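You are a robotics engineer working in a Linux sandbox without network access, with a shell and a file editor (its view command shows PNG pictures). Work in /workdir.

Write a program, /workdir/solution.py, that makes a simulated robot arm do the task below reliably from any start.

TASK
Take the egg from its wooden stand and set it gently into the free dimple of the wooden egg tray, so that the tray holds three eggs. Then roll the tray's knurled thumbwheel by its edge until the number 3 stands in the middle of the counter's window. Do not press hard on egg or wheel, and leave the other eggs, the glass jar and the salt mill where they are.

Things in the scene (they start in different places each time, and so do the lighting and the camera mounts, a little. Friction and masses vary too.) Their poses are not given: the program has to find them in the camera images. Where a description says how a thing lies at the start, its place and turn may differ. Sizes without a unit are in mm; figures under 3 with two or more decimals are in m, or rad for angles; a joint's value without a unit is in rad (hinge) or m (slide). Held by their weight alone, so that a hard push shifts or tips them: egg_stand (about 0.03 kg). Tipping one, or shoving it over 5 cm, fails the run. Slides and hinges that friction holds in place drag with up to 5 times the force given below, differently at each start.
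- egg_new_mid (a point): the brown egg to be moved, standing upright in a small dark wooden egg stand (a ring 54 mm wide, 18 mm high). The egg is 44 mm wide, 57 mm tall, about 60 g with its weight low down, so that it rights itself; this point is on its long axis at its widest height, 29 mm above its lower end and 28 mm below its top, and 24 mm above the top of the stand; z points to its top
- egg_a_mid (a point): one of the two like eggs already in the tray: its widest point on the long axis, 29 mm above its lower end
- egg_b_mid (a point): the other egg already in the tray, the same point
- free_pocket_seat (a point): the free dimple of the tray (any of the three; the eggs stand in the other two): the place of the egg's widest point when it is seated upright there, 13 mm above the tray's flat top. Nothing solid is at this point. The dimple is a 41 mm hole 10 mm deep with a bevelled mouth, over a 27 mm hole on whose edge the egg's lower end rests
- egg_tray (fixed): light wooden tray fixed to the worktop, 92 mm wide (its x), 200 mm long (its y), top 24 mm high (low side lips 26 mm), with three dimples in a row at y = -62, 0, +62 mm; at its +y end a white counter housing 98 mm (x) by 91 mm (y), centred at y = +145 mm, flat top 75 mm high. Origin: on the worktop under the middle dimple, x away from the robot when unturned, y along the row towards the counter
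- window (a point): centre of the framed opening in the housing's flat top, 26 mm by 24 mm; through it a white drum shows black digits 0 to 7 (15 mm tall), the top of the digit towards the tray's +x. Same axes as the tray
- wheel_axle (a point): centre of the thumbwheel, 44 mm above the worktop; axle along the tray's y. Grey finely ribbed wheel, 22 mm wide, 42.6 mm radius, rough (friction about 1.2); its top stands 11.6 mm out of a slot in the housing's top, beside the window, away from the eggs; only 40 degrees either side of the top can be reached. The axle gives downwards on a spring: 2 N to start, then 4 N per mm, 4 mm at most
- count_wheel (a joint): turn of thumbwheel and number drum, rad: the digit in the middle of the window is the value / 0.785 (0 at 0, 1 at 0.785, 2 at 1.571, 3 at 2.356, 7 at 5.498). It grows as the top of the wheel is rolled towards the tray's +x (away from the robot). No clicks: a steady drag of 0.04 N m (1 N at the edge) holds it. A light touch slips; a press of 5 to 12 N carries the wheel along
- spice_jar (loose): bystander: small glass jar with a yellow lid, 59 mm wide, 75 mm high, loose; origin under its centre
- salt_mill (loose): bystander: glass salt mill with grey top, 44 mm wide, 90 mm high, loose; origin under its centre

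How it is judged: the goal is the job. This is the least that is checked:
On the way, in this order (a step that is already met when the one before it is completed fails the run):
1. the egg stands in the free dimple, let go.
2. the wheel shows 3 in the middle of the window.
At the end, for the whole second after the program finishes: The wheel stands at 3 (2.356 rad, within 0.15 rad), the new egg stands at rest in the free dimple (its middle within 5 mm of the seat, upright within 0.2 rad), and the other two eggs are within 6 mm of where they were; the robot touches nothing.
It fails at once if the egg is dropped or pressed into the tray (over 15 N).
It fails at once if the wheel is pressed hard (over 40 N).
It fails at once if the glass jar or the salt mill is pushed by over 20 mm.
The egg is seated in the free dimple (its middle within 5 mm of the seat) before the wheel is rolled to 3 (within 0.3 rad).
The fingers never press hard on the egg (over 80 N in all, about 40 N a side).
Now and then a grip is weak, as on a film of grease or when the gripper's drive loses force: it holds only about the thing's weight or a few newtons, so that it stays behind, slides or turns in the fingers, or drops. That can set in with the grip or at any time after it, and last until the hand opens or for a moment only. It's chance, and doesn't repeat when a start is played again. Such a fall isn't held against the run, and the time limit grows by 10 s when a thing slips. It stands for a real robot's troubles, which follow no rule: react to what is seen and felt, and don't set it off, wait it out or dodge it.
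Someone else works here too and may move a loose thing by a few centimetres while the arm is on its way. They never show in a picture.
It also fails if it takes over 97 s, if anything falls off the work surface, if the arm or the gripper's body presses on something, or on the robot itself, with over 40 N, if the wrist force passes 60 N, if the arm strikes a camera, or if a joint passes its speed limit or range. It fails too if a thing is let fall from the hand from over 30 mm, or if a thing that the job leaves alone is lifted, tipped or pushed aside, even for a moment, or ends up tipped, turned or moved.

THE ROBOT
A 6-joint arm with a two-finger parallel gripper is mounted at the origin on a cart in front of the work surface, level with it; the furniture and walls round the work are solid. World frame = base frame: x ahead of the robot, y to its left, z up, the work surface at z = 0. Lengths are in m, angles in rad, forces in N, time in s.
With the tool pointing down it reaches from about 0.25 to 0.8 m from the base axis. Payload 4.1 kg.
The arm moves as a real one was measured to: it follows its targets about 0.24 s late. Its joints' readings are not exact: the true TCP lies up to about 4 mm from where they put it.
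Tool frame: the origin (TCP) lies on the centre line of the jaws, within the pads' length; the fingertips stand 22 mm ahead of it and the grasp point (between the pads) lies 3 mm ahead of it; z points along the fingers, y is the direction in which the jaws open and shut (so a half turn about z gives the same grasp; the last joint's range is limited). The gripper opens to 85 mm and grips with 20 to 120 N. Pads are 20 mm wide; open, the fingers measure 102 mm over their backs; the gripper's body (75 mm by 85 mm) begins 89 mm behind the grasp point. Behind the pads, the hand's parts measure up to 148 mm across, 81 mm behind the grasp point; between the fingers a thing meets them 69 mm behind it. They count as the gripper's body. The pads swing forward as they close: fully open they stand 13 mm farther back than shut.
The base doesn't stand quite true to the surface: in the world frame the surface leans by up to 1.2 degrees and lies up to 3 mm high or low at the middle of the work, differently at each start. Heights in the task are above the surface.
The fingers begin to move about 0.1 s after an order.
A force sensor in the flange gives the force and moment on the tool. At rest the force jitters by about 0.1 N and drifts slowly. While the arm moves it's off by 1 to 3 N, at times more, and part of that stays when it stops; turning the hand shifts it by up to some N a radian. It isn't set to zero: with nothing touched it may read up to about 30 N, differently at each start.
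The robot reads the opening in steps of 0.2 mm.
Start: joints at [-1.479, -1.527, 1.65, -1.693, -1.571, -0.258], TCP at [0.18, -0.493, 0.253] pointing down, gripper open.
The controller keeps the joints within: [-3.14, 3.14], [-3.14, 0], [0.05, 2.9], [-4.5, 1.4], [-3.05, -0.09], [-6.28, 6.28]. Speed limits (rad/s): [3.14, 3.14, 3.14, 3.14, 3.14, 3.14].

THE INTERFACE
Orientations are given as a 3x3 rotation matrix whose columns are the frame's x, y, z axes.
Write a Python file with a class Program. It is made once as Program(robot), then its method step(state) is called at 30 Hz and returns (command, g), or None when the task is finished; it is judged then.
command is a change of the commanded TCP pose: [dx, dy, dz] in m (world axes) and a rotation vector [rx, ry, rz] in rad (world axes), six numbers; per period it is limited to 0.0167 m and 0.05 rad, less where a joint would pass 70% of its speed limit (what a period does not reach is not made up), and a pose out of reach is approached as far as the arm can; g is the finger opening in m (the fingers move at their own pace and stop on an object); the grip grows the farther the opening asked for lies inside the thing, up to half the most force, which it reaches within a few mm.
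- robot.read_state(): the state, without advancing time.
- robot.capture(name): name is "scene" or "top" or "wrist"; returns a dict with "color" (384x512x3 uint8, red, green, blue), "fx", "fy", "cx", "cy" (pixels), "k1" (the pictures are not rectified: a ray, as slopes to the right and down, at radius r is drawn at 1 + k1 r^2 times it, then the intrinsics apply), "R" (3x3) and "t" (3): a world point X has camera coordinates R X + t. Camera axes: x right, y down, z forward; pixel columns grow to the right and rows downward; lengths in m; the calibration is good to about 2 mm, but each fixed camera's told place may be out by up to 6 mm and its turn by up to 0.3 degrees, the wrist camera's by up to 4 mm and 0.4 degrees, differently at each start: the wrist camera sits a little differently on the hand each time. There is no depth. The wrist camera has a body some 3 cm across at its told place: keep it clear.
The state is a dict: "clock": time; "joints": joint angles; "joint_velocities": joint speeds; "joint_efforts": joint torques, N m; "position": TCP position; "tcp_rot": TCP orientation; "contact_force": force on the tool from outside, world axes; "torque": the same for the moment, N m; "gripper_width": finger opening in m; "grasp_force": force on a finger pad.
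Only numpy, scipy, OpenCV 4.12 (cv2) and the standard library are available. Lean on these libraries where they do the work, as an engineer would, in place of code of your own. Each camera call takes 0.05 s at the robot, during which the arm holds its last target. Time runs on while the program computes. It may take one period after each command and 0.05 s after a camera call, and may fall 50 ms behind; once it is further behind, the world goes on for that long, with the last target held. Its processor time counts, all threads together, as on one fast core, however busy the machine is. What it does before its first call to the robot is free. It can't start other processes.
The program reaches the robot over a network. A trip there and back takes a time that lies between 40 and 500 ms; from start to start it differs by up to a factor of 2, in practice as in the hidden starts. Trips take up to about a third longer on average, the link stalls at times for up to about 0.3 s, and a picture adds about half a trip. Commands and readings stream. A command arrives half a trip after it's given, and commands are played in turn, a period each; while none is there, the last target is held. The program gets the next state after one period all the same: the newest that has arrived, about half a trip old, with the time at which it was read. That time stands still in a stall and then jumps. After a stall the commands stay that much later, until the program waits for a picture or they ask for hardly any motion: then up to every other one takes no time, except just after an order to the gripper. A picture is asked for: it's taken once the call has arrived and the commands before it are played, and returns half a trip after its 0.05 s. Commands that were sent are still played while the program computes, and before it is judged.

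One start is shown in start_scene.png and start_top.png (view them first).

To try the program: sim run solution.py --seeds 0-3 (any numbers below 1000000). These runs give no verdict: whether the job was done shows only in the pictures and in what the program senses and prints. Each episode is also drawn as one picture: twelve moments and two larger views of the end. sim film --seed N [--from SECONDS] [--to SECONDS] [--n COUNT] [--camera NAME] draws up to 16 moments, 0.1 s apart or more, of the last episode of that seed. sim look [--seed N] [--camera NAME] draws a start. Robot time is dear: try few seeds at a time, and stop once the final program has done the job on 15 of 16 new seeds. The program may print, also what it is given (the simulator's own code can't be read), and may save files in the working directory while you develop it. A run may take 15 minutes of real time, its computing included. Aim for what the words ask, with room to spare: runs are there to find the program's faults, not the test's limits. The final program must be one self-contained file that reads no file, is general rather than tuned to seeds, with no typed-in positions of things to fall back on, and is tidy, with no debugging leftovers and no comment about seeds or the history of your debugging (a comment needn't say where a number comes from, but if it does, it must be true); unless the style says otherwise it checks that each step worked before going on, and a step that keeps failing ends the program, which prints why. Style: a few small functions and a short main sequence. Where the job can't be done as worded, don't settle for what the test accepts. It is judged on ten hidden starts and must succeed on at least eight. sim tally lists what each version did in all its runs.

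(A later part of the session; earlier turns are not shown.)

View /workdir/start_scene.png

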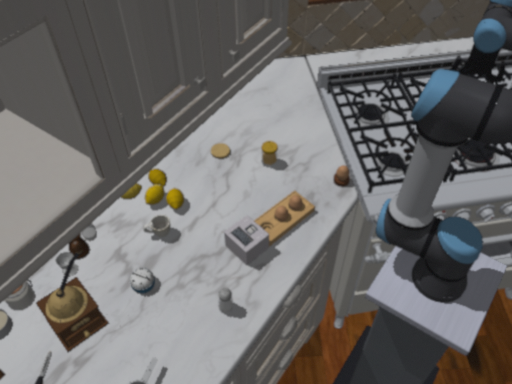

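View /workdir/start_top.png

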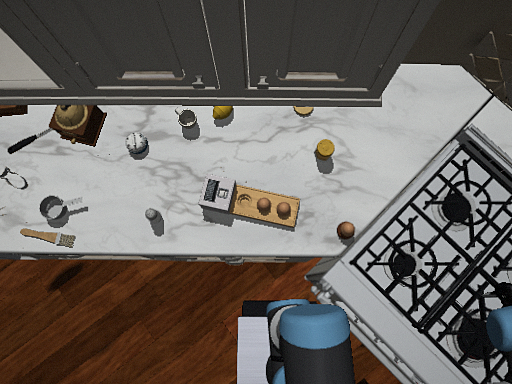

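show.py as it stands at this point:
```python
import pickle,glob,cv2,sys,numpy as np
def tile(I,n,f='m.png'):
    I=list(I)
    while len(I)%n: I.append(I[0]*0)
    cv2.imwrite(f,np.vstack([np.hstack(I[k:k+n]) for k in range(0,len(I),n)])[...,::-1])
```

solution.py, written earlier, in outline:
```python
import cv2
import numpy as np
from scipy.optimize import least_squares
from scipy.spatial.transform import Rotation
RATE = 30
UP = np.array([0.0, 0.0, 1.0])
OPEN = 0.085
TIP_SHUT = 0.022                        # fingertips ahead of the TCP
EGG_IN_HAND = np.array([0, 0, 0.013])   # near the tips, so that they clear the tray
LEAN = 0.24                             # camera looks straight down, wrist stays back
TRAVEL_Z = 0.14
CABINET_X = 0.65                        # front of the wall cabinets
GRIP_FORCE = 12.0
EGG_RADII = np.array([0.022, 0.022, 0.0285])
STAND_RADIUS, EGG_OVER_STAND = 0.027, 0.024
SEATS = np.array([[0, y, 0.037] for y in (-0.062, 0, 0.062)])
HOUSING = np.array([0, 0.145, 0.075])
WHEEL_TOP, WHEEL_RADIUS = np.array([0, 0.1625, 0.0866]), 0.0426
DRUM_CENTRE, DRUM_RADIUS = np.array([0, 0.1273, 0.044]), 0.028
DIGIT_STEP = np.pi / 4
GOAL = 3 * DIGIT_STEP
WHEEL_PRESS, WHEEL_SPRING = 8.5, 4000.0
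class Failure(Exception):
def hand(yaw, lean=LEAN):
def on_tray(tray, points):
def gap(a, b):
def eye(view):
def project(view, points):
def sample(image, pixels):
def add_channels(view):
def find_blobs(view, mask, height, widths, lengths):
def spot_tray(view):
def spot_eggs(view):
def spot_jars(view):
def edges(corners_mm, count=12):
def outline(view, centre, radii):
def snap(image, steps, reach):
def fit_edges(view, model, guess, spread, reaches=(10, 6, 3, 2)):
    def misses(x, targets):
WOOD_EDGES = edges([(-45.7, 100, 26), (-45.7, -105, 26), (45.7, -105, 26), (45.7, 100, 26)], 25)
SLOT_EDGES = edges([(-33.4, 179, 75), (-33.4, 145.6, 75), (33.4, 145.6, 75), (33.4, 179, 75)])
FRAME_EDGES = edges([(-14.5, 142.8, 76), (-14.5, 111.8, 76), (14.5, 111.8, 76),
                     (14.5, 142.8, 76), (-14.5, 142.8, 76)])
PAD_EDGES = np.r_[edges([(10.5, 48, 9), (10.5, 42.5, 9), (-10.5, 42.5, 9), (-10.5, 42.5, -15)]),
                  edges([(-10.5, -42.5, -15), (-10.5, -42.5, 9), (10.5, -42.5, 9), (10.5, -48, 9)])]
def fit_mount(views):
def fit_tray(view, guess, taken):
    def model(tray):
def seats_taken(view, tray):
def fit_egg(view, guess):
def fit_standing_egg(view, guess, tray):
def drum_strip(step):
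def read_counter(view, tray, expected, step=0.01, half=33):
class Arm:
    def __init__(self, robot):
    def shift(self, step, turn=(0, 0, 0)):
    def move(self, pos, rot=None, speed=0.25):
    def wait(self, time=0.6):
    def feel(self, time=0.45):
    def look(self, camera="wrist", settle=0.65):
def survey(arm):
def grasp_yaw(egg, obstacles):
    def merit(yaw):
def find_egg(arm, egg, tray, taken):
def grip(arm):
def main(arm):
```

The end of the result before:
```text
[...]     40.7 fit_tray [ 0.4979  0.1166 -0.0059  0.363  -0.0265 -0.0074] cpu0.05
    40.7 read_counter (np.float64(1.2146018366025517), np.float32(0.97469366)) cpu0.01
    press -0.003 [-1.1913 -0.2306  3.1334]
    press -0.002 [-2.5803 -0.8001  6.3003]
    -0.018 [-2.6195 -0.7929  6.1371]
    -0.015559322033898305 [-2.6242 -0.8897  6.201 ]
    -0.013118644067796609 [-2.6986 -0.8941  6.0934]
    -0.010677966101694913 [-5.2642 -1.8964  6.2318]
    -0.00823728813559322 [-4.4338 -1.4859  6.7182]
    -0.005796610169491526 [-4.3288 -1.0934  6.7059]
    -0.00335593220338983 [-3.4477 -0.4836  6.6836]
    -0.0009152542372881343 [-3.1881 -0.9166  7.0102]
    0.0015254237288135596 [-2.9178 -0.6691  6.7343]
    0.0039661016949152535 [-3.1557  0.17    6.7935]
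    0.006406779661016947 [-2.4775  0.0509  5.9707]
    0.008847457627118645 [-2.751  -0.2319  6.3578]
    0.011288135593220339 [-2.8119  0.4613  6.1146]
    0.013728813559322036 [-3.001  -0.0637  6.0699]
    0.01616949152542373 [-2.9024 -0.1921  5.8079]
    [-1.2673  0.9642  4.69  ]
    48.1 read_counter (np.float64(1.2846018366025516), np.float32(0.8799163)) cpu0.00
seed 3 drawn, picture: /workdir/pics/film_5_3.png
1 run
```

```bash
cd /workdir; cat > v.py <<'E'
from show import *
L,P=pickle.load(open(f'd/r_{sys.argv[1]}.pkl','rb'))
tile([cv2.putText(p[1]['color'].copy(),'%.1f'%L[min(p[4],len(L)-1)][0]['clock'],(5,20),0,.7,(255,0,0),2) for p in P],4)
E
python3 v.py 331268
```

View /workdir/m.png

View /workdir/pics/film_5_3.png

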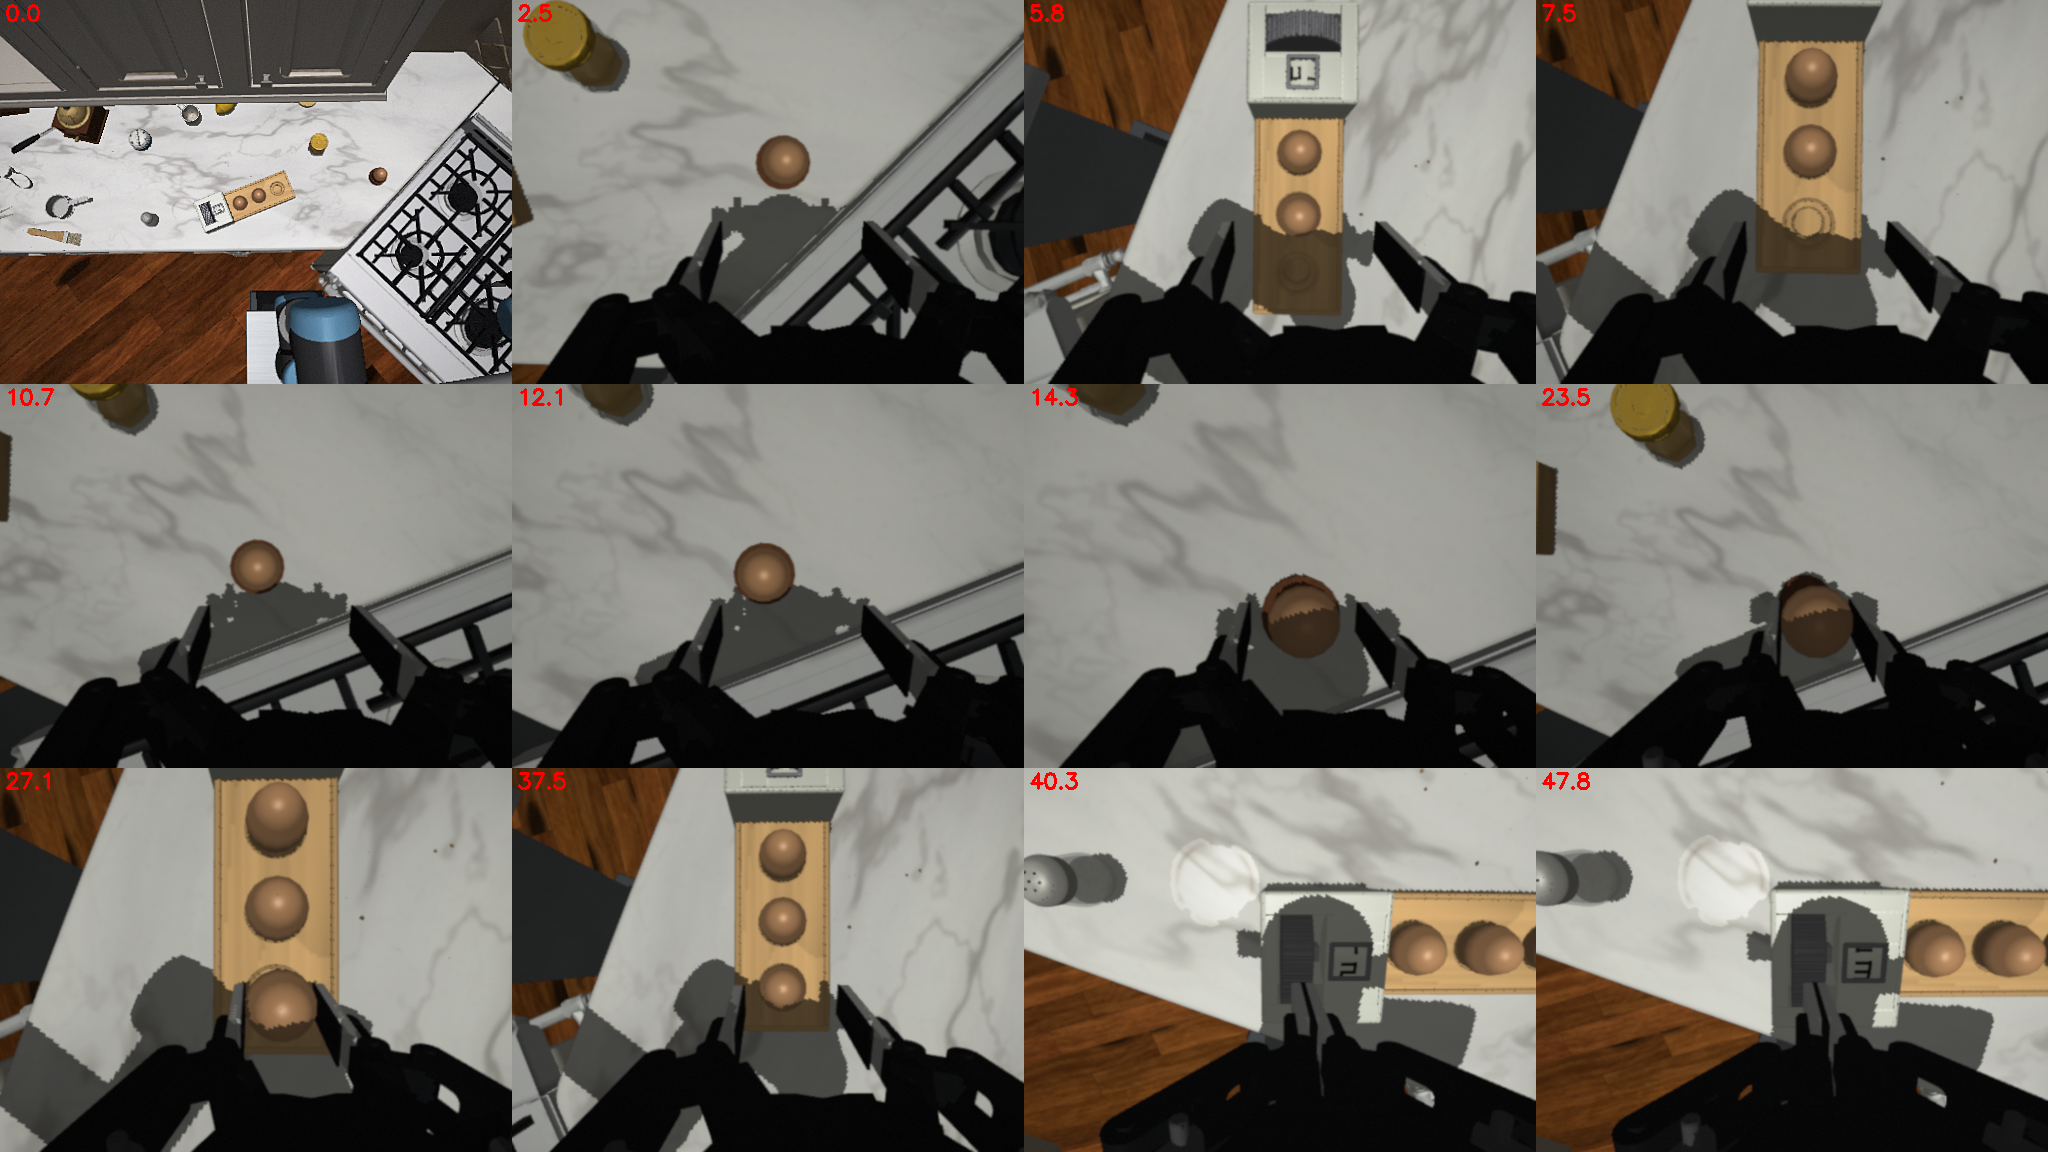

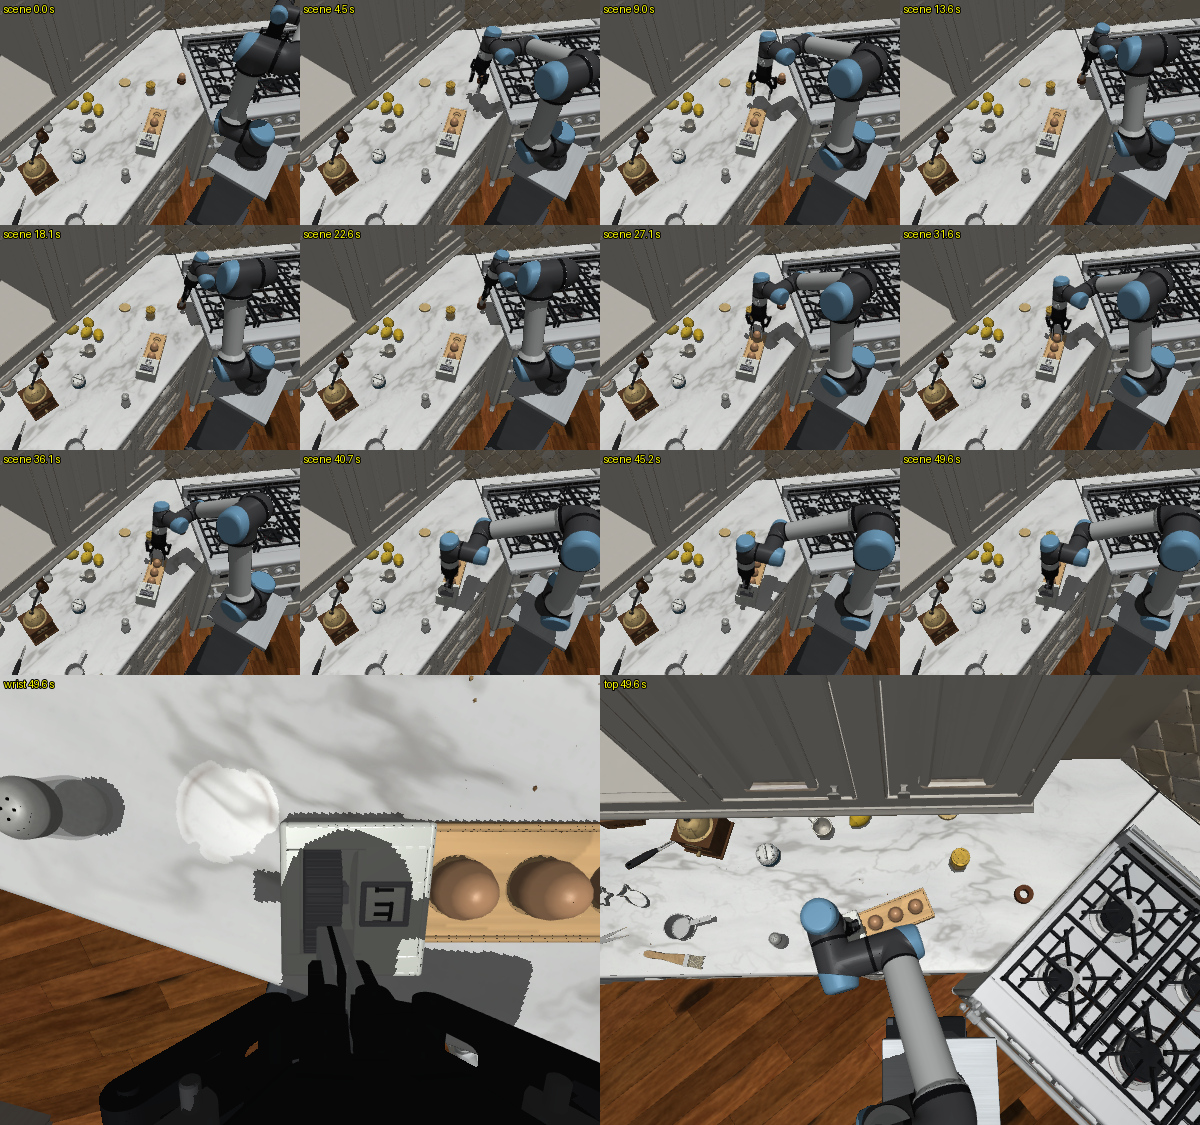

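```bash
cd /workdir; cat > a5.py <<'E'
from show import *
from solution import *
np.set_printoptions(precision=2,suppress=True,linewidth=200)
L,P=pickle.load(open('d/r_331268.pkl','rb'))
for st,p,R,g in L:
    if 34.5<st['clock']<36.3 or np.linalg.norm(st['contact_force'])>9: print('%.2f'%st['clock'],st['contact_force'],st['position']*1e3,p[2]*1e3,st['gripper_width'],st['grasp_force'])
def V(p): return add_channels(dict(p[1],t=p[1]['t']-p[1]['R']@p[3]@p[5],tcp=p[2],rot=p[3]))
tray=np.array([ 0.4979,0.1166,-0.0059,0.363,-0.0265,-0.0074]);I=[];J=[];K=[]
strip,right=drum_strip(.01)
for p,t in zip(P[-2:],(1.21,2.07)):
    v=V(p);arc=np.arange(45,-46,-1)[:,None]*.01
    patch = np.stack(np.broadcast_arrays(DRUM_RADIUS * np.sin(arc), -right, DRUM_RADIUS * np.cos(arc)), -1)
    px=project(v,on_tray(tray,DRUM_CENTRE+patch))
    ink = cv2.morphologyEx(np.log(v["light"] + 0.05), cv2.MORPH_BLACKHAT, np.ones((7, 7)))
    k=int((t+DIGIT_STEP)*100)
    for a in(sample(v['light'],px)*500,sample(ink,px)*200,strip[k-45:k+46]*255): I.append(cv2.resize(np.dstack([np.clip(a,0,255)]*3).astype(np.uint8),None,fx=6,fy=6))
tile(I,6)
E
python3 a5.py
```

View /workdir/m.png

```text
34.53 [ 0.98 -2.16  1.03] [522.2   57.2   45.72] 45.248990006582325 0.042435 14.193128363694996
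34.57 [ 0.65 -2.47  1.56] [522.21  57.2   45.67] 45.248990006582325 0.042435 14.581040028506322
34.59 [ 0.46 -2.49  1.97] [522.21  57.2   45.64] 45.248990006582325 0.042435 14.890424464465468
34.62 [ 0.48 -2.42  2.28] [522.23  57.2   45.61] 45.248990006582325 0.042435 15.180561873985425
34.67 [-0.01 -2.42  3.4 ] [522.24  57.21  45.57] 45.248990006582325 0.042435 15.669137259826584
34.69 [-0.1  -2.63  3.55] [522.25  57.21  45.55] 45.248990006582325 0.042435 15.864639109477139
34.72 [-0.11 -2.46  3.7 ] [522.26  57.2   45.54] 45.248990006582325 0.042435 16.03046295130298
34.76 [-0.11 -2.51  3.79] [522.26  57.2   45.51] 45.248990006582325 0.042435 16.250586570531595
34.80 [-0.64 -2.46  4.26] [522.27  57.21  45.5 ] 45.248990006582325 0.042435 16.413531719663297
34.83 [-0.55 -2.55  4.3 ] [522.27  57.21  45.5 ] 45.248990006582325 0.042435 16.51122999515792
34.87 [-0.45 -2.59  4.58] [522.27  57.21  45.49] 45.248990006582325 0.042435 16.58754371361283
34.90 [-0.54 -2.5   4.7 ] [522.28  57.21  45.48] 45.248990006582325 0.042435 16.646161420358112
34.92 [-0.58 -2.41  4.62] [522.28  57.21  45.49] 45.248990006582325 0.042435 16.681018512572336
34.97 [-0.62 -2.38  4.8 ] [522.28  57.21  45.48] 45.248990006582325 0.042435 16.72525754518574
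34.98 [-0.61 -2.33  4.91] [522.28  57.21  45.48] 45.248990006582325 0.042435 16.732922444862197
35.02 [-0.46 -2.55  4.78] [522.28  57.21  45.48] 45.248990006582325 0.042435 16.76741443654464
35.07 [-0.62 -2.5   4.88] [522.28  57.21  45.47] 45.248990006582325 0.042435 16.787685129456804
35.10 [-0.81 -2.59  4.86] [522.28  57.21  45.47] 45.248990006582325 0.042435 16.799168284414918
35.13 [-0.55 -2.64  4.69] [522.29  57.21  45.48] 45.248990006582325 0.042435 16.80884603309096
35.17 [-0.61 -2.52  4.69] [522.29  57.21  45.48] 45.248990006582325 0.042435 16.815451029106043
35.20 [-0.54 -2.52  4.81] [522.29  57.21  45.48] 45.248990006582325 0.042435 16.821024502387445
35.23 [-0.58 -2.51  5.06] [522.29  57.21  45.48] 45.248990006582325 0.042435 16.82382036695344
35.27 [-0.58 -2.54  4.84] [522.29  57.21  45.48] 45.248990006582325 0.042435 16.828253322746605
35.30 [-0.65 -2.54  4.87] [522.29  57.21  45.48] 45.248990006582325 0.042435 16.82968741901277
35.33 [-0.65 -2.61  4.91] [522.29  57.21  45.48] 45.248990006582325 0.042435 16.830987103494408
35.36 [-0.8  -2.52  4.85] [522.29  57.21  45.48] 45.248990006582325 0.042435 16.832549742684932
35.40 [ 0.92 -2.36  0.42] [522.22  57.2   45.38] 45.248990006582325 0.047195999999999995 0.0
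35.42 [ 1.01 -2.38  0.53] [522.21  57.2   45.32] 45.248990006582325 0.050921999999999995 0.0
35.46 [ 0.88 -2.36  0.39] [522.2   57.2   45.29] 45.248990006582325 0.055889999999999995 0.0
35.50 [ 0.85 -2.6   0.43] [522.21  57.2   45.28] 45.248990006582325 0.05796 0.0
35.53 [ 0.75 -2.28  0.53] [522.21  57.2   45.26] 45.248990006582325 0.05796 0.0
35.57 [ 1.16 -2.44  0.6 ] [522.2   57.2   45.26] 45.248990006582325 0.05796 0.0
35.60 [ 0.88 -2.55  0.43] [522.2   57.2   45.26] 45.248990006582325 0.05796 0.0
35.63 [ 1.06 -2.56  0.52] [522.2   57.2   45.25] 45.248990006582325 0.05796 0.0
35.66 [ 1.07 -2.54  0.54] [522.2   57.2   45.25] 45.248990006582325 0.05796 0.0
35.70 [ 0.93 -2.49  0.46] [522.2   57.2   45.25] 45.248990006582325 0.05796 0.0
35.73 [ 1.15 -2.35  0.64] [522.2   57.2   45.25] 45.248990006582325 0.05796 0.0
35.77 [ 0.98 -2.4   0.54] [522.2   57.2   45.25] 45.248990006582325 0.05796 0.0
35.80 [ 0.95 -2.46  0.42] [522.2   57.2   45.25] 45.248990006582325 0.05796 0.0
35.82 [ 1.   -2.46  0.42] [522.2   57.2   45.25] 45.248990006582325 0.05796 0.0
35.87 [ 1.1  -2.49  0.64] [522.2   57.2   45.25] 45.526707246706884 0.05796 0.0
35.89 [ 1.09 -2.55  0.54] [522.2   57.2   45.25] 46.35660298635939 0.05796 0.0
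35.92 [ 1.   -2.51  0.53] [522.2   57.2   45.25] 47.728947456773334 0.05796 0.0
35.97 [ 0.83 -2.56  0.31] [522.2   57.2   45.25] 49.627651173779626 0.05796 0.0
36.00 [ 1.08 -2.27  0.6 ] [522.2   57.2   45.25] 52.03045357229772 0.05796 0.0
36.03 [ 0.95 -2.57  0.52] [522.2   57.2   45.25] 54.909183991108186 0.05796 0.0
36.07 [ 1.07 -2.45  0.6 ] [522.2   57.2   45.25] 58.230091948098796 0.05796 0.0
36.10 [ 0.98 -2.56  0.37] [522.2   57.2   45.25] 61.95424283380893 0.05796 0.0
36.13 [ 1.13 -2.59  0.45] [522.2   57.2   45.25] 66.03797438412725 0.05796 0.0
36.16 [ 1.05 -2.53  0.49] [522.19  57.2   45.27] 70.43340858041768 0.05796 0.0
36.20 [ 1.06 -2.14  0.32] [522.15  57.21  45.37] 75.08901297551247 0.05796 0.0
36.23 [ 1.   -2.43  0.22] [522.15  57.21  45.63] 79.95020486453886 0.05796 0.0
36.27 [ 1.28 -2.39  0.06] [522.14  57.21  46.1 ] 84.95999121722815 0.05796 0.0
42.55 [-1.22 -0.42  8.93] [420.57 262.   103.86] 103.22487463678354 -0.0 4.1399271273985505
42.66 [-1.3  -0.16  9.14] [420.58 262.01 103.8 ] 103.22487463678354 -0.0 4.272117340005934
42.69 [-1.61 -0.11  9.04] [420.58 262.01 103.78] 103.22487463678354 -0.0 4.29520892444998
42.72 [-1.57 -0.17  9.04] [420.58 262.01 103.78] 103.22487463678354 -0.0 4.308911617845297
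42.76 [-1.23 -0.31  9.02] [420.58 262.01 103.76] 103.22487463678354 -0.0 4.326388933695853
42.77 [-1.47 -0.2   9.  ] [420.58 262.01 103.76] 103.22487463678354 -0.0 4.331923155114055
42.83 [-1.42 -0.32  9.18] [420.58 262.01 103.76] 103.22487463678354 -0.0 4.344679056666791
42.86 [-1.44 -0.13  8.95] [420.59 262.01 103.76] 103.07848350278367 -0.0 4.350716569460928
42.89 [-1.49 -0.22  9.16] [420.58 262.01 103.75] 102.72506404167004 -0.0 4.35539536178112
42.92 [-1.34 -0.25  9.2 ] [420.58 262.01 103.75] 102.37164458055639 -0.0 4.358899206854403
42.95 [-1.42 -0.29  9.02] [420.59 262.01 103.75] 102.22525344655654 -0.0 4.361305539496243
42.99 [-1.51 -0.04  9.18] [420.58 262.01 103.74] 102.22525344655654 -0.0 4.363778927363455
43.01 [-1.55 -0.15  9.09] [420.58 262.01 103.74] 102.22525344655654 -0.0 4.364540954120457
43.03 [-1.52 -0.26  9.19] [420.58 262.01 103.74] 102.22525344655654 -0.0 4.3654199643060565
43.09 [-1.39 -0.14  9.15] [420.59 262.01 103.74] 102.22525344655654 -0.0 4.367419159971178
43.12 [-1.31 -0.09  9.17] [420.59 262.01 103.74] 102.22525344655654 -0.0 4.3716582376509905
43.16 [-1.47 -0.25  9.4 ] [420.59 262.01 103.73] 102.22525344655654 -0.0 4.400550406426191
43.18 [-1.34 -0.09  9.72] [420.59 262.01 103.69] 102.22525344655654 -0.0 4.458813602104783
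43.23 [-1.47 -0.42  9.91] [420.6  262.01 103.6 ] 102.22525344655654 -0.0 4.641373297199607
43.25 [-1.7  -0.39 10.  ] [420.6  262.01 103.52] 102.22525344655654 -0.0 4.786794036626816
43.27 [-1.63 -0.43 10.67] [420.61 262.01 103.44] 102.22525344655654 -0.0 4.938490083441138
43.31 [-2.13 -0.43 10.84] [420.62 262.01 103.33] 102.22525344655654 -0.0 5.130218826234341
43.35 [-2.32 -0.51 10.94] [420.63 262.02 103.22] 102.22525344655654 -0.0 5.334858102723956
43.38 [-2.55 -0.71 11.22] [420.63 262.02 103.15] 102.22525344655654 -0.0 5.467682741582394
43.42 [-2.62 -0.82 11.23] [420.64 262.02 103.09] 102.22525344655654 -0.0 5.575335016474128
43.46 [-2.53 -0.84 11.7 ] [420.64 262.02 103.04] 102.22525344655654 -0.0 5.680052423849702
43.48 [-2.52 -0.81 11.86] [420.65 262.02 103.01] 102.22525344655654 -0.0 5.729163587093353
43.51 [-2.56 -0.94 11.92] [420.65 262.02 102.99] 102.22525344655654 -0.0 5.770443957298994
43.55 [-2.64 -0.73 11.95] [420.65 262.02 102.96] 102.22525344655654 -0.0 5.823884205892682
43.59 [-2.58 -0.85 12.08] [420.65 262.02 102.94] 102.22525344655654 -0.0 5.862792190164328
43.62 [-2.51 -0.88 11.94] [420.65 262.02 102.93] 102.22525344655654 -0.0 5.880871117115021
43.66 [-2.66 -0.95 12.29] [420.65 262.02 102.92] 102.22525344655654 -0.0 5.903794225305319
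43.69 [-2.74 -0.8  12.05] [420.66 262.02 102.91] 102.22525344655654 -0.0 5.917758252471685
43.73 [-2.86 -0.7  12.22] [420.65 262.02 102.9 ] 102.22525344655654 -0.0 5.928039718419313
43.76 [-2.75 -0.87 12.15] [420.65 262.02 102.9 ] 102.22525344655654 -0.0 5.936253312975168
43.79 [-2.77 -0.87 12.39] [420.65 262.02 102.9 ] 102.22525344655655 -0.0 5.942001761868596
43.80 [-2.82 -0.8  12.04] [420.66 262.02 102.9 ] 102.35344326698093 -0.0 5.943720806390047
43.86 [-2.93 -0.9  12.13] [420.66 262.03 102.9 ] 102.47248653364814 -0.0 5.950593883171678
43.89 [-2.81 -0.73 12.35] [420.66 262.02 102.89] 102.5824502411739 -0.0 5.953299896791577
43.92 [-2.86 -0.83 12.06] [420.65 262.02 102.89] 102.68339490210603 -0.0 5.954897738993168
43.95 [-2.82 -0.9  12.1 ] [420.66 262.03 102.89] 102.77537474831256 -0.0 5.956183075904846
43.98 [-2.79 -0.97 12.29] [420.66 262.02 102.89] 102.8584379089795 -0.0 5.957444217056036
44.02 [-2.76 -0.82 12.2 ] [420.66 262.02 102.89] 102.9326265666159 -0.0 5.95843973569572
44.06 [-2.64 -0.74 12.23] [420.66 262.02 102.89] 102.9979770922706 -0.0 5.959247751161456
44.09 [-2.9 -0.9 12. ] [420.66 262.03 102.89] 103.05452016098893 -0.0 5.965191470459104
44.12 [-3.17 -1.06 12.08] [420.69 262.05 102.89] 103.10228084837557 -0.0 6.0114059038460255
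44.16 [-4.02 -1.27 12.2 ] [420.76 262.08 102.89] 103.14127870897983 -0.0 6.120945727452636
44.19 [-5.01 -1.63 12.24] [420.87 262.14 102.89] 103.17152783707864 -0.0 6.298142401501536
44.21 [-5.46 -1.91 12.13] [420.93 262.17 102.88] 103.19303691030096 -0.0 6.357760587707162
44.25 [-5.57 -1.73 12.54] [421.24 262.31 102.92] 103.2092607284515 -0.0 6.4300204161554575
44.27 [-5.2  -1.72 12.37] [421.5  262.4  102.97] 103.22543061887777 -0.0 6.443599378690124
44.33 [-5.06 -1.51 12.59] [422.12 262.63 103.09] 103.24160050930404 -0.0 6.448379773646593
44.36 [-4.63 -1.49 12.62] [422.59 262.82 103.18] 103.25777039973029 -0.0 6.4446731843054295
44.39 [-4.53 -1.3  12.68] [423.1  263.   103.28] 103.27394029015656 -0.0 6.442468268796802
44.42 [-4.57 -1.4  12.73] [423.61 263.21 103.37] 103.29011018058283 -0.0 6.441386081278324
44.44 [-4.84 -1.74 12.59] [423.88 263.3  103.41] 103.30628007100908 -0.0 6.4405120722949505
44.49 [-4.53 -1.1  12.61] [424.69 263.62 103.53] 103.32244996143535 -0.0 6.43630838021636
44.52 [-4.63 -1.39 12.48] [425.25 263.83 103.59] 103.33861985186162 -0.0 6.432416131719947
44.55 [-4.83 -1.08 12.73] [425.67 263.99 103.64] 103.35478974228789 -0.0 6.428959658369422
44.59 [-4.14 -1.11 12.89] [426.38 264.27 103.72] 103.37095963271416 -0.0 6.420981232076883
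44.62 [-3.65 -0.49 12.59] [426.96 264.49 103.78] 103.38712952314043 -0.0 6.411310890689492
44.66 [-3.63 -1.32 12.9 ] [427.54 264.71 103.83] 103.4032994135667 -0.0 6.397457392886281
44.68 [-3.67 -1.16 12.48] [427.98 264.88 103.86] 103.41946930399295 -0.0 6.38371123932302
44.73 [-3.69 -1.19 12.89] [428.7  265.15 103.91] 103.43563919441922 -0.0 6.353742275387049
44.76 [-3.39 -0.93 12.91] [429.28 265.38 103.95] 103.4518090848455 -0.0 6.331289783120155
44.79 [-3.11 -0.6  12.81] [429.86 265.6  103.98] 103.46797897527175 -0.0 6.300301188603044
44.83 [-2.95 -0.67 12.65] [430.45 265.82 104.02] 103.48414886569803 -0.0 6.273297881707549
44.86 [-2.98 -0.32 12.69] [431.02 266.05 104.04] 103.5003187561243 -0.0 6.2478552013635635
44.89 [-3.12 -0.68 12.64] [431.6  266.27 104.07] 103.51648864655056 -0.0 6.223669862374663
44.92 [-3.13 -0.38 12.42] [432.17 266.49 104.09] 103.53265853697683 -0.0 6.195737742818892
44.96 [-3.43 -0.47 12.45] [432.75 266.71 104.11] 103.5488284274031 -0.0 6.165331488009542
44.99 [-3.16 -0.02 12.6 ] [433.31 266.93 104.13] 103.56499831782935 -0.0 6.135751608526334
45.02 [-3.36  0.16 12.7 ] [433.87 267.15 104.14] 103.58116820825562 -0.0 6.109759239479899
45.06 [-3.02 -0.17 12.15] [434.44 267.37 104.16] 103.59733809868189 -0.0 6.085081659257412
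45.09 [-3.09 -0.33 12.46] [435.   267.58 104.17] 103.61350798910814 -0.0 6.060675596818328
45.12 [-2.89 -0.29 11.74] [435.56 267.8  104.17] 103.62967787953443 -0.0 6.036896640434861
45.16 [-2.68  0.04 11.87] [436.13 268.02 104.18] 103.6458477699607 -0.0 6.012582527473569
45.19 [-2.77 -0.01 12.1 ] [436.69 268.24 104.2 ] 103.66201766038695 -0.0 5.988525710999966
45.23 [-2.97 -0.42 12.05] [437.25 268.45 104.21] 103.67818755081322 -0.0 5.9643875900655985
45.26 [-2.64 -0.23 12.08] [437.82 268.67 104.23] 103.69435744123949 -0.0 5.940673314034939
45.29 [-2.95 -0.24 12.26] [438.38 268.89 104.24] 103.71052733166574 -0.0 5.91681738384068
45.33 [-3.04 -0.   12.12] [438.95 269.1  104.24] 103.72664329436776 -0.0 5.8928833063691854
45.36 [-2.76  0.3  11.98] [439.51 269.32 104.26] 103.73747400199795 -0.0 5.869194120168686
45.39 [-2.83  0.16 12.12] [440.08 269.54 104.27] 103.73956465475167 -0.0 5.844827955588698
45.42 [-3.01  0.45 12.02] [440.64 269.76 104.28] 103.73290657499996 -0.0 5.820780219510198
45.46 [-2.95  0.04 12.33] [441.21 269.98 104.3 ] 103.71748566846584 -0.0 5.796409891918302
45.49 [-3.22  0.38 12.27] [441.77 270.19 104.31] 103.69328238060005 -0.0 5.772528871893883
45.52 [-3.31  0.13 11.91] [442.34 270.41 104.32] 103.66027163579788 -0.0 5.748206712305546
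45.56 [-3.2  -0.07 11.97] [442.89 270.63 104.33] 103.61842275901402 -0.0 5.723979910835624
45.59 [-3.54  0.15 12.  ] [443.46 270.84 104.34] 103.56769937919961 -0.0 5.700041307136416
45.62 [-3.17  0.25 11.62] [444.03 271.06 104.35] 103.50805931384562 -0.0 5.675545111298561
45.65 [-3.41 -0.03 12.04] [444.45 271.22 104.37] 103.43945443376602 -0.0 5.657902406528592
45.68 [-3.1  -0.2  11.71] [445.01 271.44 104.37] 103.36183050709279 -0.0 5.63549564605637
45.71 [-3.24  0.02 11.84] [445.44 271.61 104.38] 103.27512702127811 -0.0 5.620699297020337
45.76 [-3.11  0.01 11.73] [446.29 271.93 104.39] 103.17927698170625 -0.0 5.595117907505482
45.79 [-2.67  0.18 11.39] [446.85 272.15 104.39] 103.17927698170625 -0.0 5.575822633691132
45.83 [-2.81  0.35 11.72] [447.43 272.37 104.39] 103.17927698170625 -0.0 5.553959375247359
45.86 [-3.02  0.08 11.67] [448.01 272.58 104.38] 103.17927698170625 -0.0 5.525655839592218
45.88 [-3.03 -0.03 11.99] [448.45 272.75 104.38] 103.17927698170625 -0.0 5.499174948781729
45.92 [-3.08  0.36 11.53] [449.18 273.03 104.36] 103.17927698170625 -0.0 5.447419881820679
45.94 [-2.93  0.6  11.38] [449.46 273.14 104.35] 103.17927698170625 -0.0 5.436022700741887
45.99 [-2.62  0.51 11.28] [450.33 273.47 104.3 ] 103.17927698170625 -0.0 5.389928352087736
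46.00 [-2.36  0.56 11.52] [450.48 273.52 104.29] 103.17927698170625 -0.0 5.3793481551110744
46.06 [-2.18  0.57 11.17] [451.49 273.91 104.21] 103.17927698170625 -0.0 5.3033786080777645
46.08 [-2.52  1.15 11.  ] [451.76 274.02 104.19] 103.17927698170625 -0.0 5.28206393122673
46.12 [-2.49  0.92 10.7 ] [452.38 274.25 104.13] 103.17927698170625 -0.0 5.231170272454619
46.14 [-2.07  0.67 10.67] [452.69 274.37 104.1 ] 103.17927698170625 -0.0 5.203703446313739
46.19 [-1.78  0.98 10.71] [453.18 274.55 104.04] 103.17927698170625 -0.0 5.155364563688636
46.23 [-1.78  0.82 10.81] [453.44 274.65 104.01] 103.17927698170625 -0.0 5.1274170354008675
46.26 [-1.87  0.93 10.85] [453.64 274.73 103.99] 103.17927698170625 -0.0 5.103463567793369
46.28 [-1.71  0.9  10.79] [453.76 274.77 103.98] 103.17927698170625 -0.0 5.087631605565548
46.31 [-1.71  0.95 10.61] [453.86 274.82 103.97] 103.17927698170625 -0.0 5.0735927280038595
46.35 [-1.84  1.1  10.65] [454.   274.86 103.95] 103.17927698170625 -0.0 5.0546470284461975
46.39 [-1.78  1.16 10.74] [454.09 274.9  103.94] 103.17927698170625 -0.0 5.039820335805416
46.42 [-1.5   0.95 10.76] [454.14 274.92 103.94] 103.17927698170625 -0.0 5.032778838649392
46.44 [-1.59  0.96 10.52] [454.17 274.93 103.93] 103.17927698170625 -0.0 5.026877336204052
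46.49 [-1.44  1.04 10.74] [454.23 274.95 103.93] 103.17927698170625 -0.0 5.017436854541302
46.51 [-1.54  0.85 10.6 ] [454.24 274.96 103.93] 103.17927698170625 -0.0 5.0151054840534925
46.53 [-1.42  1.05 10.62] [454.26 274.97 103.92] 103.17927698170625 -0.0 5.011851126328111
46.59 [-1.47  0.88 10.41] [454.29 274.98 103.93] 103.7520089598944 -0.0 5.00692849047482
46.61 [-1.37  0.93 10.59] [454.29 274.98 103.92] 105.2514407452349 -0.0 5.005613565444946
46.63 [-1.59  0.76 10.69] [454.31 274.98 103.93] 107.10484035953964 -0.0 5.004013879224658
46.68 [-1.47  0.93 10.53] [454.31 274.99 103.92] 108.60427214488016 -0.0 5.00176727771759
46.70 [-1.56  1.04 10.9 ] [454.31 274.99 103.92] 109.17700412306829 -0.0 5.001483354717493
46.76 [-1.43  1.05 10.62] [454.33 274.99 103.92] 109.16075034123777 -0.0 4.999549901112914
46.79 [-1.63  1.04 10.76] [454.32 274.99 103.92] 109.11309666411736 -0.0 4.999917699024081
46.82 [-1.46  0.81 10.64] [454.33 275.   103.92] 109.03729061105139 -0.0 4.999107280746102
46.85 [-1.48  0.8  10.61] [454.33 275.   103.92] 108.93849823928085 -0.0 4.996218681335449
46.89 [-1.15  1.05 10.38] [454.32 274.99 103.98] 108.82345208567982 -0.0 4.909107517451048
46.92 [-1.19  0.92  9.6 ] [454.27 274.98 104.15] 108.69999235549342 -0.0 4.59203383885324
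```

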